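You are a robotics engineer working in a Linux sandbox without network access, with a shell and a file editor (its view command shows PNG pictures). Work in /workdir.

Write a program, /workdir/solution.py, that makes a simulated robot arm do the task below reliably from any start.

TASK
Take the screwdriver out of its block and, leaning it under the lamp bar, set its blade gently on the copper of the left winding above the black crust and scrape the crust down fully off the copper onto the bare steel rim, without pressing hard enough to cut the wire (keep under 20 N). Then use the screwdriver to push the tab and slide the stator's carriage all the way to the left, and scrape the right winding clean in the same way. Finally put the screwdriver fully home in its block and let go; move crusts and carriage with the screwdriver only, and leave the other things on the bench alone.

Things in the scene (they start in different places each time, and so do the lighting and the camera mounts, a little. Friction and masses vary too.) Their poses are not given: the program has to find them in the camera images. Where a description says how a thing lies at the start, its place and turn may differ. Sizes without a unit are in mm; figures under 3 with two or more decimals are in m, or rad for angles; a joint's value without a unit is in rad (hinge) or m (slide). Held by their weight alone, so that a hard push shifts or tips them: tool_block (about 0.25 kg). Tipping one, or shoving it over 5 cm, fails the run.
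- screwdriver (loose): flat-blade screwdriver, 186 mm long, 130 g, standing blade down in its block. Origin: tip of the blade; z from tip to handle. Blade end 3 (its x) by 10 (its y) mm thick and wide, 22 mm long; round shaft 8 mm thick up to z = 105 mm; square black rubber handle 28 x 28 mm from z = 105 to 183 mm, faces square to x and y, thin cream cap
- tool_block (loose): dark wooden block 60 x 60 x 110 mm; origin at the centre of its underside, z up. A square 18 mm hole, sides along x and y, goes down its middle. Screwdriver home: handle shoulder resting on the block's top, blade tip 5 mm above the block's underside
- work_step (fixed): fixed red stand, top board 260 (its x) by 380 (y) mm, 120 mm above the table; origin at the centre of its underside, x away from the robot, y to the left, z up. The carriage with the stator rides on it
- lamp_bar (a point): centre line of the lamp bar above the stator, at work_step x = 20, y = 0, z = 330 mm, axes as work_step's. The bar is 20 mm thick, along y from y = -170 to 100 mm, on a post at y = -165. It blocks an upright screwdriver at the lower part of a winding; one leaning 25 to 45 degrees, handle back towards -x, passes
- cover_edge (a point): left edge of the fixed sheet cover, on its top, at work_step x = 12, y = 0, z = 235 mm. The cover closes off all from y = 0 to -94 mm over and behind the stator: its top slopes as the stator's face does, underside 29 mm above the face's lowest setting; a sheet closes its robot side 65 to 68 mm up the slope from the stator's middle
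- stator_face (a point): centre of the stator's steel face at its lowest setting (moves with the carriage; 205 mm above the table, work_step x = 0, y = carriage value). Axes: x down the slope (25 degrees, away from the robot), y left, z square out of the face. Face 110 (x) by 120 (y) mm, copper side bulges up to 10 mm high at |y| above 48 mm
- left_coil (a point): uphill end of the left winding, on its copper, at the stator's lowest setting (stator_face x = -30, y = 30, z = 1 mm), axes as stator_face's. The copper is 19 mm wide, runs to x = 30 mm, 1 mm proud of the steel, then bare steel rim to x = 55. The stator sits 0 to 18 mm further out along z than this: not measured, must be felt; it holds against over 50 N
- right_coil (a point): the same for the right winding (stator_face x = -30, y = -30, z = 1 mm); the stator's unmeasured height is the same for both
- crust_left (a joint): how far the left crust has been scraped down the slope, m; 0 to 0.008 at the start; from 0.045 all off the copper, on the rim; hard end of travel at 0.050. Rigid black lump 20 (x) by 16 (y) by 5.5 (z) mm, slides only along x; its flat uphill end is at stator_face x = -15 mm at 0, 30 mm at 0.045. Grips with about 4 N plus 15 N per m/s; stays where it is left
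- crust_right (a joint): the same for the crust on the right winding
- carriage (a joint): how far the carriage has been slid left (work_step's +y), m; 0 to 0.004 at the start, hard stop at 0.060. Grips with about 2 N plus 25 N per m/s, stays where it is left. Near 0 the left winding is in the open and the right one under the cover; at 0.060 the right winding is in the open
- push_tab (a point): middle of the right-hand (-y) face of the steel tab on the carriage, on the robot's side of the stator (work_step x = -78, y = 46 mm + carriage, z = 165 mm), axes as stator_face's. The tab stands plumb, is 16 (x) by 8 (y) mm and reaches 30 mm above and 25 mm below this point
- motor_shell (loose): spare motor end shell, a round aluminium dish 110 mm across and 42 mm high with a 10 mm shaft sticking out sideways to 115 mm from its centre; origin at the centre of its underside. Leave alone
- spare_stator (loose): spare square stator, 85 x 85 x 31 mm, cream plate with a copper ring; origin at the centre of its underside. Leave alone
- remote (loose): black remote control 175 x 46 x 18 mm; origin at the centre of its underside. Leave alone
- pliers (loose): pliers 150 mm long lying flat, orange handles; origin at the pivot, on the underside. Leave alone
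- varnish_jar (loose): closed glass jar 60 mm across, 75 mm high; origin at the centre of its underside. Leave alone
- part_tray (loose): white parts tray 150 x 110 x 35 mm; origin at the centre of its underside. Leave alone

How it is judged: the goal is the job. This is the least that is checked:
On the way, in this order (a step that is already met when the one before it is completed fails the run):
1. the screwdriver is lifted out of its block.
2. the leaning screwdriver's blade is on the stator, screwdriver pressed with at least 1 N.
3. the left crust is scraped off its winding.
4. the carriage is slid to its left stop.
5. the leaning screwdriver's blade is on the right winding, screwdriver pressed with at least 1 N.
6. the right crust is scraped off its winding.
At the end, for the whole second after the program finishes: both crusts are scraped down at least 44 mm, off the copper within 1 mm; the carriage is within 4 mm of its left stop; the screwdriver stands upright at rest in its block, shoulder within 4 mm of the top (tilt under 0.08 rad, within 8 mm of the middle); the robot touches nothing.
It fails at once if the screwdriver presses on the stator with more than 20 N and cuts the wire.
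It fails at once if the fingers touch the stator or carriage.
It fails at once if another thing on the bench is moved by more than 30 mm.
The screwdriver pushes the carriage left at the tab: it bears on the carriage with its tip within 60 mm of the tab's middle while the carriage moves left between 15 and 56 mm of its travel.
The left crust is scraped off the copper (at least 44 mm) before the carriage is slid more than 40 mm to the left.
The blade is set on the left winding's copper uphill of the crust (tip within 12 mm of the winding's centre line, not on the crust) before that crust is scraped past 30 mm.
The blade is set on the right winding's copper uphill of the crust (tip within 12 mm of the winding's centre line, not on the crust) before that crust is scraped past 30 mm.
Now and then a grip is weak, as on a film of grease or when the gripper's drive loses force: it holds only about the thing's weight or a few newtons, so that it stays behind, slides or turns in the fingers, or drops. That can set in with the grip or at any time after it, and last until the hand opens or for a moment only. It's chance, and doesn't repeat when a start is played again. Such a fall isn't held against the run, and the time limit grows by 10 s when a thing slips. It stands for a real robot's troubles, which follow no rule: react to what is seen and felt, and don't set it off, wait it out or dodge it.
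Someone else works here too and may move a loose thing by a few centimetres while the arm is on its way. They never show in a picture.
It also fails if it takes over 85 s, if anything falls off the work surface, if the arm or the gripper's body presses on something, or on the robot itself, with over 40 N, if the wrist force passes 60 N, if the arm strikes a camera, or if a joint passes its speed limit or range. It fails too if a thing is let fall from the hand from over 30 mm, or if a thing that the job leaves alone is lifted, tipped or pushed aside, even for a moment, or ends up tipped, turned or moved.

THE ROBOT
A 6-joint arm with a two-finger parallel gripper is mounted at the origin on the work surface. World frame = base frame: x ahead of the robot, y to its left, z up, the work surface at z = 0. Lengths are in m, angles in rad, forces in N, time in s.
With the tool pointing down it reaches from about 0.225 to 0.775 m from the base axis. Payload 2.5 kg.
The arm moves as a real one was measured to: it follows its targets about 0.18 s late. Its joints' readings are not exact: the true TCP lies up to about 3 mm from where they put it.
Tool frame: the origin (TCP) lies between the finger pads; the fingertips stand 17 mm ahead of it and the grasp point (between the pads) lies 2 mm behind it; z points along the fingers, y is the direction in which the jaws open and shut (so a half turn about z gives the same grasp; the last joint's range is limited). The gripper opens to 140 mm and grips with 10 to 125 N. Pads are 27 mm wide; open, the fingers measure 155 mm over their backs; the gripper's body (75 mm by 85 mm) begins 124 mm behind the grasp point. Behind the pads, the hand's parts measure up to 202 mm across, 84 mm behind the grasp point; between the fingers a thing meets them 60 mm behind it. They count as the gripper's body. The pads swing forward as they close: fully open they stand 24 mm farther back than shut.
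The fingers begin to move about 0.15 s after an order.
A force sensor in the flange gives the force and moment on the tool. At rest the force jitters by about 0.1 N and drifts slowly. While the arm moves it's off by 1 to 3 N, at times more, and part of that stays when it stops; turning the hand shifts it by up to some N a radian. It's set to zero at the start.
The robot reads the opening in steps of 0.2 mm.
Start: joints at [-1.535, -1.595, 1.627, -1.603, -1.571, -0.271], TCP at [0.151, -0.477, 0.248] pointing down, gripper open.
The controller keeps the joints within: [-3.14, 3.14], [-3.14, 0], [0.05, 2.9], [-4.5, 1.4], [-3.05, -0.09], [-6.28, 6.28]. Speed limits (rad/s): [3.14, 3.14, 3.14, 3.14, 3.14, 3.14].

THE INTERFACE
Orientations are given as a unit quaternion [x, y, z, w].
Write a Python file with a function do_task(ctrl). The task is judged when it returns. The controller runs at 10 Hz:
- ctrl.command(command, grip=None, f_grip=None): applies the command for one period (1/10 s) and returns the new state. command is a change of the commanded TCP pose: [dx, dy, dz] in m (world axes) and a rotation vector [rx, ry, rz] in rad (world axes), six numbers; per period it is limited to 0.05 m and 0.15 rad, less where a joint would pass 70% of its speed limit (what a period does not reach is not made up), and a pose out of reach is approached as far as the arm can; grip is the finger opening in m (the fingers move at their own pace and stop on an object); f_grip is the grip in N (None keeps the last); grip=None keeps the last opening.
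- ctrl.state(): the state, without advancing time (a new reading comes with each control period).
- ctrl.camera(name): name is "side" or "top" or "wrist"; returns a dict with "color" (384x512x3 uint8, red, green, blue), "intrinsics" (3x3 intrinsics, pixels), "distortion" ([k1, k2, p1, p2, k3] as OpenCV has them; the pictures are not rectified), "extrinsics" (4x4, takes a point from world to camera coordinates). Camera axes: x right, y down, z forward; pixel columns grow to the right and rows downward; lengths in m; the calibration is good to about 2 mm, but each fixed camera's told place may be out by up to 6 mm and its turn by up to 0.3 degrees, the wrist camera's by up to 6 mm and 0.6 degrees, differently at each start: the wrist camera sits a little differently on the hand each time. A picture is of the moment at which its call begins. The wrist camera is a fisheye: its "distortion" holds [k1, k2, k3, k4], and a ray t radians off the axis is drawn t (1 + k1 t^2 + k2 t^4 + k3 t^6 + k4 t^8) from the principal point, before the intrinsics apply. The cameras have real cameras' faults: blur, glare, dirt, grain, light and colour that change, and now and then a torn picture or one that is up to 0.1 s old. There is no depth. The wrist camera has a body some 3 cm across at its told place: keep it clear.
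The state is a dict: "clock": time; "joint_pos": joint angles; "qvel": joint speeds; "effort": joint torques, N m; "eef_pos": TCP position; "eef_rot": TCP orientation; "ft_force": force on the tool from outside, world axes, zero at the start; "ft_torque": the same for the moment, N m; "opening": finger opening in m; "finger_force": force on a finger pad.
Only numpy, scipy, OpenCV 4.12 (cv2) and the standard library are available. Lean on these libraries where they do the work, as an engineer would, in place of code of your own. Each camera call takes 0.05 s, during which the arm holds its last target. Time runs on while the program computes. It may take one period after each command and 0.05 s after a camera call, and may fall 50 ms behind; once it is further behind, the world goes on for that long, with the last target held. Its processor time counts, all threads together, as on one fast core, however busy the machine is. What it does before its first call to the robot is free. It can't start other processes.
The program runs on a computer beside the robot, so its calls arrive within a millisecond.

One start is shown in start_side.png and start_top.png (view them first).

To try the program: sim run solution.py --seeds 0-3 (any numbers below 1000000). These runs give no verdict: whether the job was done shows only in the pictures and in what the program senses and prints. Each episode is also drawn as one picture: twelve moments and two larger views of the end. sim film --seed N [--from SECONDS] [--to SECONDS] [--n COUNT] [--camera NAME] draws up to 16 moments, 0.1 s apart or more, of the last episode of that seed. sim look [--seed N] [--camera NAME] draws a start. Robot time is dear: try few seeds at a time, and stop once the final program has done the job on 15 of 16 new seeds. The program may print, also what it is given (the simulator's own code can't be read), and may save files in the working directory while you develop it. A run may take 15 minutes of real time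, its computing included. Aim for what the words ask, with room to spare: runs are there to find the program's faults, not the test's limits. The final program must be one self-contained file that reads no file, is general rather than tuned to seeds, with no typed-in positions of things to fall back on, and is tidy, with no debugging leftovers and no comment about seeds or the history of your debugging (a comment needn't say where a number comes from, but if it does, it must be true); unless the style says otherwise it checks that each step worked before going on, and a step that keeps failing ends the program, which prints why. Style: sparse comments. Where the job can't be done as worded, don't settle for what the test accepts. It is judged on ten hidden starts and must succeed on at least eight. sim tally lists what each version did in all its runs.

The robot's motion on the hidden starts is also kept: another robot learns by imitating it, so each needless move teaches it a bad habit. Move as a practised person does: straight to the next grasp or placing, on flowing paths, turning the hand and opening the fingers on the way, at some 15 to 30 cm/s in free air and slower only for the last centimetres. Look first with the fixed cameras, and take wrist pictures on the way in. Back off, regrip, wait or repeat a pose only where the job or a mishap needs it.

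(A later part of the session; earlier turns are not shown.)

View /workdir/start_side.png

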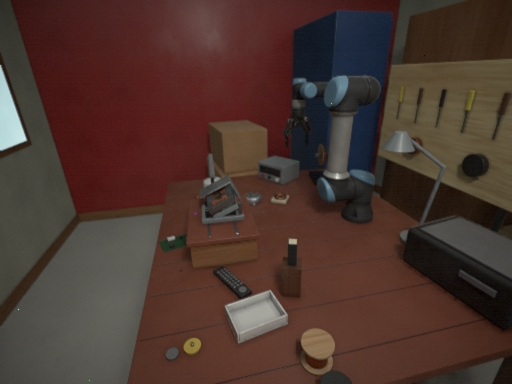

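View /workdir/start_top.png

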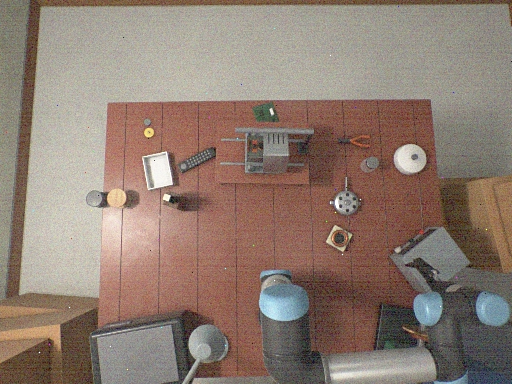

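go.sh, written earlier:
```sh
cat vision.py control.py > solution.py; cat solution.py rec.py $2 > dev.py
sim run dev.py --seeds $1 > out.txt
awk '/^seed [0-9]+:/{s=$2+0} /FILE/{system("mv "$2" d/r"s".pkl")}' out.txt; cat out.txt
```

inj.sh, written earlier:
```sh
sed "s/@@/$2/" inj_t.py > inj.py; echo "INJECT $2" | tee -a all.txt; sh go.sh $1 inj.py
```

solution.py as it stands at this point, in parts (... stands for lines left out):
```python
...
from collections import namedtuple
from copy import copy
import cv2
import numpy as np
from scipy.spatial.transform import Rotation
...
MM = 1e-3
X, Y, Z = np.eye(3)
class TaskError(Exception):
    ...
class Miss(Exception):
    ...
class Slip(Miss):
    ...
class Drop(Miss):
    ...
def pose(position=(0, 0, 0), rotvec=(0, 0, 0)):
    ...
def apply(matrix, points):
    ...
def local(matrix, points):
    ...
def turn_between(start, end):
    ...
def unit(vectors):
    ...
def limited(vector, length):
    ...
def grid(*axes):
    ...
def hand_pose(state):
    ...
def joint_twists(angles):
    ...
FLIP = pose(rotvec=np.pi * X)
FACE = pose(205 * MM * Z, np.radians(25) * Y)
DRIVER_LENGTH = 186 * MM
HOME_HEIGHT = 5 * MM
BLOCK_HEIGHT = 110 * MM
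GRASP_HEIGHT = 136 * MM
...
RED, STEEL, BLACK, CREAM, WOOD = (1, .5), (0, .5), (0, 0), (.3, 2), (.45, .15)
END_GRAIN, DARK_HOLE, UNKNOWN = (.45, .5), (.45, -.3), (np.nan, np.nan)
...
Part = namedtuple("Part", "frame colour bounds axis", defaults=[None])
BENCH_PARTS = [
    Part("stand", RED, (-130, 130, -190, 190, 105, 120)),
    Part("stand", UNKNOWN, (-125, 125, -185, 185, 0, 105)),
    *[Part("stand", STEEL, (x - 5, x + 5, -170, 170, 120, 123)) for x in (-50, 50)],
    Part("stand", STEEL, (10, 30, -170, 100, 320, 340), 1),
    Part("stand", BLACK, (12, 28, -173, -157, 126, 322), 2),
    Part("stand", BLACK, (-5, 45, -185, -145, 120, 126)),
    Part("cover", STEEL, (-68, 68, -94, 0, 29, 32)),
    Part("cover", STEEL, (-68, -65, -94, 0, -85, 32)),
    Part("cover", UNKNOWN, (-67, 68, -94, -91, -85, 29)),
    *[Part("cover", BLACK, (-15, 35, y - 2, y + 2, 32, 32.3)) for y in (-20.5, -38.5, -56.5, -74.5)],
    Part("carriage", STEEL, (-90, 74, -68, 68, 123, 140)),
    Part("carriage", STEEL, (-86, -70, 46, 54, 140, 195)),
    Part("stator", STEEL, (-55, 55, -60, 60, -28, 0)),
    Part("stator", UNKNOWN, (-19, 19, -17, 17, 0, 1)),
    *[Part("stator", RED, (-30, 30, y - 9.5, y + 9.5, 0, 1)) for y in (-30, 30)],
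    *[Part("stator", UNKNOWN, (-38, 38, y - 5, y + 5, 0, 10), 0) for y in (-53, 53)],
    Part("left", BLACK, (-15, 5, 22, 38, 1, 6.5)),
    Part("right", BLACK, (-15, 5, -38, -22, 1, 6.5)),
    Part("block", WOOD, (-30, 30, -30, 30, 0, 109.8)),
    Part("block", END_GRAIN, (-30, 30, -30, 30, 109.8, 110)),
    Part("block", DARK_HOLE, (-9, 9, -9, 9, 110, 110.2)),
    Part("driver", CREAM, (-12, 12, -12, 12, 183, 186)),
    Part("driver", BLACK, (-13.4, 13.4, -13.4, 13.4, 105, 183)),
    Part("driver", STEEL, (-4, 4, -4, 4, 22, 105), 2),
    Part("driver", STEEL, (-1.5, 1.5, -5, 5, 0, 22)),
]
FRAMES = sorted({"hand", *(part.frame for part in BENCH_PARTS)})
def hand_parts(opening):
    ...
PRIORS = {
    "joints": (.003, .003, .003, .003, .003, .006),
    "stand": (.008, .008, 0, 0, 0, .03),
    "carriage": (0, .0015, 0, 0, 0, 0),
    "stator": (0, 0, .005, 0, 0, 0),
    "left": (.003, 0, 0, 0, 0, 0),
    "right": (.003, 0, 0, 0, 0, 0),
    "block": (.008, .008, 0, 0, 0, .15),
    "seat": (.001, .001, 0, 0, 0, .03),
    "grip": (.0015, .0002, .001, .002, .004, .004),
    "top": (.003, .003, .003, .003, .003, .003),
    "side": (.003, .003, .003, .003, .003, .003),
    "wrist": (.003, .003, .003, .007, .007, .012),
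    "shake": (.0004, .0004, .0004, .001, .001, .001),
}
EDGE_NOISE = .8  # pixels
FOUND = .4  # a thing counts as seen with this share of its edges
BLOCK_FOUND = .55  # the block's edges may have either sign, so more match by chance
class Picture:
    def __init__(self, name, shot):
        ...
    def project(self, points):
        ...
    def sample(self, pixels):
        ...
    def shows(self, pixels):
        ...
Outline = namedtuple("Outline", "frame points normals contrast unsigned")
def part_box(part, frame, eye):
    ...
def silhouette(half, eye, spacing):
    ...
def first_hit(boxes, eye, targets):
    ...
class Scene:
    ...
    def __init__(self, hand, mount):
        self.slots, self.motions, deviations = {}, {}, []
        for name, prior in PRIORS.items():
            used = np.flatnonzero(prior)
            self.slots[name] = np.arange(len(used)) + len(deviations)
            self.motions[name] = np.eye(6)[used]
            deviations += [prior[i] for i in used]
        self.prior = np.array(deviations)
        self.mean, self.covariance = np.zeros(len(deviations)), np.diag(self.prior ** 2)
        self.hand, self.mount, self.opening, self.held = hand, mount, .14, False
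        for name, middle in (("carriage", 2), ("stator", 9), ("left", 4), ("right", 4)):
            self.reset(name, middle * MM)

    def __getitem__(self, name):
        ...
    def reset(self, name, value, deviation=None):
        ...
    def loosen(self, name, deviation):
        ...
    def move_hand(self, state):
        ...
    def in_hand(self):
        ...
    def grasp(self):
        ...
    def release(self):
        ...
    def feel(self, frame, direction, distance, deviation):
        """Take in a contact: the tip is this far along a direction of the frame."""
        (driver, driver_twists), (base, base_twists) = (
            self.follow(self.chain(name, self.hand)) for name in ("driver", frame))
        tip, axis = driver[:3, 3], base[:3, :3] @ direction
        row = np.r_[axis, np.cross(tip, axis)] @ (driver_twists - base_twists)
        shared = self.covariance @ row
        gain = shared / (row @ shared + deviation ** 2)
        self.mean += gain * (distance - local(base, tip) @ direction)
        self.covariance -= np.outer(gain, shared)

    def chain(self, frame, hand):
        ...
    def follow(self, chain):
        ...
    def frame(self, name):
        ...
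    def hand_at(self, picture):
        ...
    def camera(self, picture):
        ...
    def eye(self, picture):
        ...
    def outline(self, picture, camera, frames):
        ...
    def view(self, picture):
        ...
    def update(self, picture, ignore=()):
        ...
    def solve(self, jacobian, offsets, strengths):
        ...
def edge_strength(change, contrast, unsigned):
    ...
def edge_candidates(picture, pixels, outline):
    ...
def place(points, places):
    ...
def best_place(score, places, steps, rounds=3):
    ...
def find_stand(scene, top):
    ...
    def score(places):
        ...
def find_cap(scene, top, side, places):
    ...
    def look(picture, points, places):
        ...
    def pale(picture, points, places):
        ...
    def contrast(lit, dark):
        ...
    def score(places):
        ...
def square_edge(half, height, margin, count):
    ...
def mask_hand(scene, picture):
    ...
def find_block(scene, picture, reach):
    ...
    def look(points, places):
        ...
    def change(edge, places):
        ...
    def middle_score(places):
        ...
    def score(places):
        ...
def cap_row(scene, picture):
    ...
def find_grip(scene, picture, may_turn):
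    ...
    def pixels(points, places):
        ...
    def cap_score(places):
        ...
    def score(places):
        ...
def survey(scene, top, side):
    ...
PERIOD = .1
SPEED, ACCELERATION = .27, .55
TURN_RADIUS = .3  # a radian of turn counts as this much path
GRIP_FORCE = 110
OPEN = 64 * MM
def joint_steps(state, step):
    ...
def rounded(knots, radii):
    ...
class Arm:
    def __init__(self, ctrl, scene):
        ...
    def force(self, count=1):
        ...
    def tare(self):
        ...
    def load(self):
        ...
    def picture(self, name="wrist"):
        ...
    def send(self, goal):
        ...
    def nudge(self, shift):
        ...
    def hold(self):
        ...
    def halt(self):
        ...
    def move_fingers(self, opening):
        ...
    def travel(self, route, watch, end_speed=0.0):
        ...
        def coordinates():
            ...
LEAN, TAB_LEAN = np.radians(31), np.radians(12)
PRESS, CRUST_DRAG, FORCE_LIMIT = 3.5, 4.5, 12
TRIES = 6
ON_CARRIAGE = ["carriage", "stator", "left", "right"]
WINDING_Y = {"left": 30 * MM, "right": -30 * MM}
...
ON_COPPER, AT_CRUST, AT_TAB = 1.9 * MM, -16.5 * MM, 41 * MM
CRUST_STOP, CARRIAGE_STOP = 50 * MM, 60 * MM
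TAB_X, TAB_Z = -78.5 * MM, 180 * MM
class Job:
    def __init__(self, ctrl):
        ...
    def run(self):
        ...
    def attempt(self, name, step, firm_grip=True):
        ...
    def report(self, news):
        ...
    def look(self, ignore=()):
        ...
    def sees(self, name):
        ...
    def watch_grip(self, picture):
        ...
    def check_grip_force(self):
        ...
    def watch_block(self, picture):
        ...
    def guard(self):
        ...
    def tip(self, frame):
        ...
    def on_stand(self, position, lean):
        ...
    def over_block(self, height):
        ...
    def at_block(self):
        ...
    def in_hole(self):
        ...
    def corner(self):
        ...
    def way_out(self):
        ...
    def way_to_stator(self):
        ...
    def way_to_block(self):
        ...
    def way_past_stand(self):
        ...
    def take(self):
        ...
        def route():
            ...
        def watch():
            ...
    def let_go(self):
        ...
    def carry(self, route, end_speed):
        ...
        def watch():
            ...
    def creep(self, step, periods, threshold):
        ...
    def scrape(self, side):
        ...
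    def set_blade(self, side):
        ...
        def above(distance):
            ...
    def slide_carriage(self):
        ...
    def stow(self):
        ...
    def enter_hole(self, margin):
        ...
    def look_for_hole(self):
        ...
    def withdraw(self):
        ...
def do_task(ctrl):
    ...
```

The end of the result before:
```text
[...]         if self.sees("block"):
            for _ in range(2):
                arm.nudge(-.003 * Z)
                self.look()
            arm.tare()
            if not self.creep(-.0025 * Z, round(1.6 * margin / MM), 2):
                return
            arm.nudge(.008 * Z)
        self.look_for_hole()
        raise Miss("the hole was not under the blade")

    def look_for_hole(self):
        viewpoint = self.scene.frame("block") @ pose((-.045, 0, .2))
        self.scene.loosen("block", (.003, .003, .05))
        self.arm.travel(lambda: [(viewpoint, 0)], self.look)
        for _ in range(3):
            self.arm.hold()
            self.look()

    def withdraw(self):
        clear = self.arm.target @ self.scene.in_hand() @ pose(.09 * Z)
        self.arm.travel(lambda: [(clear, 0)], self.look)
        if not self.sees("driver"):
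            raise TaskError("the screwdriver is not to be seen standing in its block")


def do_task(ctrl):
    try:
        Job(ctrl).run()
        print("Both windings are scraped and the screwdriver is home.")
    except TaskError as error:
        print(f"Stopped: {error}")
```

```bash
cd /workdir && cat ev2.py; cat inj.sh; cat chk.py | head -60
```

```text
from ev import *
s=open('vision.py').read()
def noise(s,a,b): return s.replace('        self.loosen("wrist", 4e-5)\n',f'        self.loosen("wrist", 4e-5)\n        self.loosen("stator", {a})\n        self.loosen("left", {b})\n        self.loosen("right", {b})\n')
def strip(s): return s.replace('''    Part("stator", UNKNOWN, (-19,''','''    Part("stator", UNKNOWN, (52, 58, -61, 61, -28, .5)),\n    Part("stator", UNKNOWN, (-19,''')
def dense(s): return s.replace("3 * np.linalg.norm(seen_from) / focal","2 * np.linalg.norm(seen_from) / focal")
if __name__=='__main__':
  for n,x in dict(base=s,n3=noise(s,3e-4,3e-4),n6=noise(s,6e-4,6e-4),strip=strip(s),sn3=strip(noise(s,3e-4,4e-4)),sn6=strip(noise(s,6e-4,6e-4)),dsn3=dense(strip(noise(s,3e-4,4e-4)))).items(): print(n,end=' ');ev(x,n=='sn3')
sed "s/@@/$2/" inj_t.py > inj.py; echo "INJECT $2" | tee -a all.txt; sh go.sh $1 inj.py
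import solution as V,sys
from dv import *
def pts(parts): return np.vstack([V.grid(*(np.linspace(*s,7) for s in np.reshape(p.bounds,(3,2))/1000)) for p in parts])
def dist(P,b):
    b=np.reshape(b,(3,2))/1000;return np.linalg.norm(np.maximum(0,np.maximum(b[:,0]-P,P-b[:,1])),axis=1).min()*1000
D=pts([p for p in V.BENCH_PARTS if p.frame=='driver']);I=[]
for sd in sys.argv[1:]:
    P,L=load(sd);R=[];W=[p for p in P[2:] if 'post' in p];pick=[]
    for p in W:
        sc=scene_at(V,p);H=V.apply(sc.hand,pts(V.hand_parts(sc.opening)[1:]+[V.Part(0,0,(-40,40,-45,45,-260,-124)),V.Part(0,0,(50,82,-16,16,-223,-191))]))
        if sc.held:H=np.vstack([H,V.apply(sc.frame('driver'),D)])
        S=V.local(sc.frame('stand'),H);R.append([dist(S,(10,30,-170,100,320,340)),dist(S,(12,28,-173,-157,120,330)),dist(V.local(sc.frame('cover'),H),(-68,68,-94,0,-85,32))])
        tip=V.local(sc.frame('stator'),sc.frame('driver')[:3,3])
        if sc.held and abs(tip[0])<.03 and -.01<tip[2]<.0035 and len(pick)<2 and abs(tip[1]-(.03,-.03)[len(pick)])<.01:pick.append((p,sc.frame('driver')[:3,3],20))
        if len(pick)==2 and sc['right']>.04 and tip[0]<-.0:pick.append((p,V.apply(sc.frame('stator'),(.02,0,0)),40))
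    pick.append((W[-1],V.apply(sc.frame('block'),(0,0,.13)),40));row=[]
    for p,c,h in pick:
        sc=scene_at(V,p);pic=V.Picture('wrist',p);u,v=pic.project(V.local(sc.camera(pic)[0],c)).astype(int);row.append(cv2.resize(p['color'][v-h:v+h,u-h:u+h,::-1],(240,240),interpolation=cv2.INTER_CUBIC))
    row+=[row[0]*0]*(4-len(row));im=np.hstack(row);cv2.putText(im,sd,(3,16),0,.6,(0,255,255),2);I.append(im)
    f=np.array([np.linalg.norm(s['ft_force']) for _,s in L]);t=np.array([s['clock'] for _,s in L])
    print(sd,'clear bar/post/cover',np.min(R,0).round(),'block',V.local(sc.frame('stand'),sc.frame('block')[:3,3])[:2].round(2),'peak %.1f at end-%.1f; before %.1f'%(f.max(),t[-1]-t[f.argmax()],f[t<t[-1]-3].max()))
sheet(I,2)
```

```bash
cd /workdir && python3 - <<'E'
s=open('vision.py').read()
s=s.replace('''        self.loosen("wrist", 4e-5)
''','''        self.loosen("wrist", 4e-5)
        for name in {"stator", "left", "right"} - self.felt:
            self.loosen(name, 3e-4)  # so that near views outweigh far ones
''')
s=s.replace('''        for name, middle in (("carriage", 2)''','''        self.felt = set()
        for name, middle in (("carriage", 2)''')
s=s.replace('''        self.covariance -= np.outer(gain, shared)
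''','''        self.covariance -= np.outer(gain, shared)
        self.felt.add(frame)
''')
open('vision.py','w').write(s)
E
sh go.sh 13; sh inj.sh 203 11.5,99,.02795; python3 -m pyflakes solution.py; awk 'length>120' solution.py; python3 chk.py 13 203
```

```text
seed 13: ran (31.33 s, 0.13 s of it while the program computed)
  peaks : {'wrist_N': 9.63, 'joint_speed': 0.38}
    touch 8.9 [-15.5  29.4  -0.7] crust -0.0007 0.004 h 0.0037
    12.4 s: the left crust is on the rim, its stop felt at 51 mm
      leave 12.4 [34.6 29.5 -0.1]
    16.4 s: the carriage is at the left, its stop felt at 60 mm
      leave 16.4 [-79.6 101.1 179.5]
    touch 19.4 [-20.2 -30.    1.3] crust 0.0459 0.0038 h 0.0028
    22.9 s: the right crust is on the rim, its stop felt at 51 mm
      leave 22.9 [ 34.5 -29.8   0.4]
    Both windings are scraped and the screwdriver is home.
    grip 0.8:63.9/0 3.5:54.0/0 3.6:29.2/0 3.8:26.6/107 28.8:36.5/0 28.9:61.3/0 28.9:63.9/0
    FILE d/r_723586.pkl end 29.85
1 run
INJECT 11.5,99,.02795
seed 203: ran (43.42 s, 0.22 s of it while the program computed)
  peaks : {'wrist_N': 10.62, 'joint_speed': 0.36}
    touch 9.4 [-18.7  29.7   1.6] crust 0.0069 0.0075 h 0.0083
    13.0 s: the left crust is on the rim, its stop felt at 51 mm
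      leave 13.0 [34.6 30.   1.3]
    17.2 s: the carriage is at the left, its stop felt at 61 mm
      leave 17.2 [-79.9 102.5 179.6]
    18.4 s: scraping the right winding: the screwdriver moved in the fingers
      leave 18.6 [-77.2  31.5 243.2]
    touch 32.0 [-19.5 -30.3   2.3] crust 0.0475 0.0076 h 0.0086
    35.5 s: the right crust is on the rim, its stop felt at 51 mm
      leave 35.5 [ 34.2 -30.    1.5]
    Both windings are scraped and the screwdriver is home.
    grip 0.8:63.9/0 5.0:54.0/0 5.2:29.2/0 5.2:26.6/107 11.7:27.0/77 11.8:28.0/15 15.3:28.0/9 17.5:28.0/1 26.2:38.0/0 26.4:62.1/0 26.5:63.9/0 27.8:54.0/0 27.9:29.2/0 28.0:26.6/107 40.8:36.5/0 40.9:61.5/0 41.0:63.9/0
    FILE d/r_775601.pkl end 41.85
1 run
13 clear bar/post/cover [33. 66. 24.] block [-0.03 -0.32] peak 8.7 at end-17.6; before 8.7
203 clear bar/post/cover [ 27. 125.  24.] block [-0.01  0.28] peak 9.3 at end-29.0; before 9.3
```

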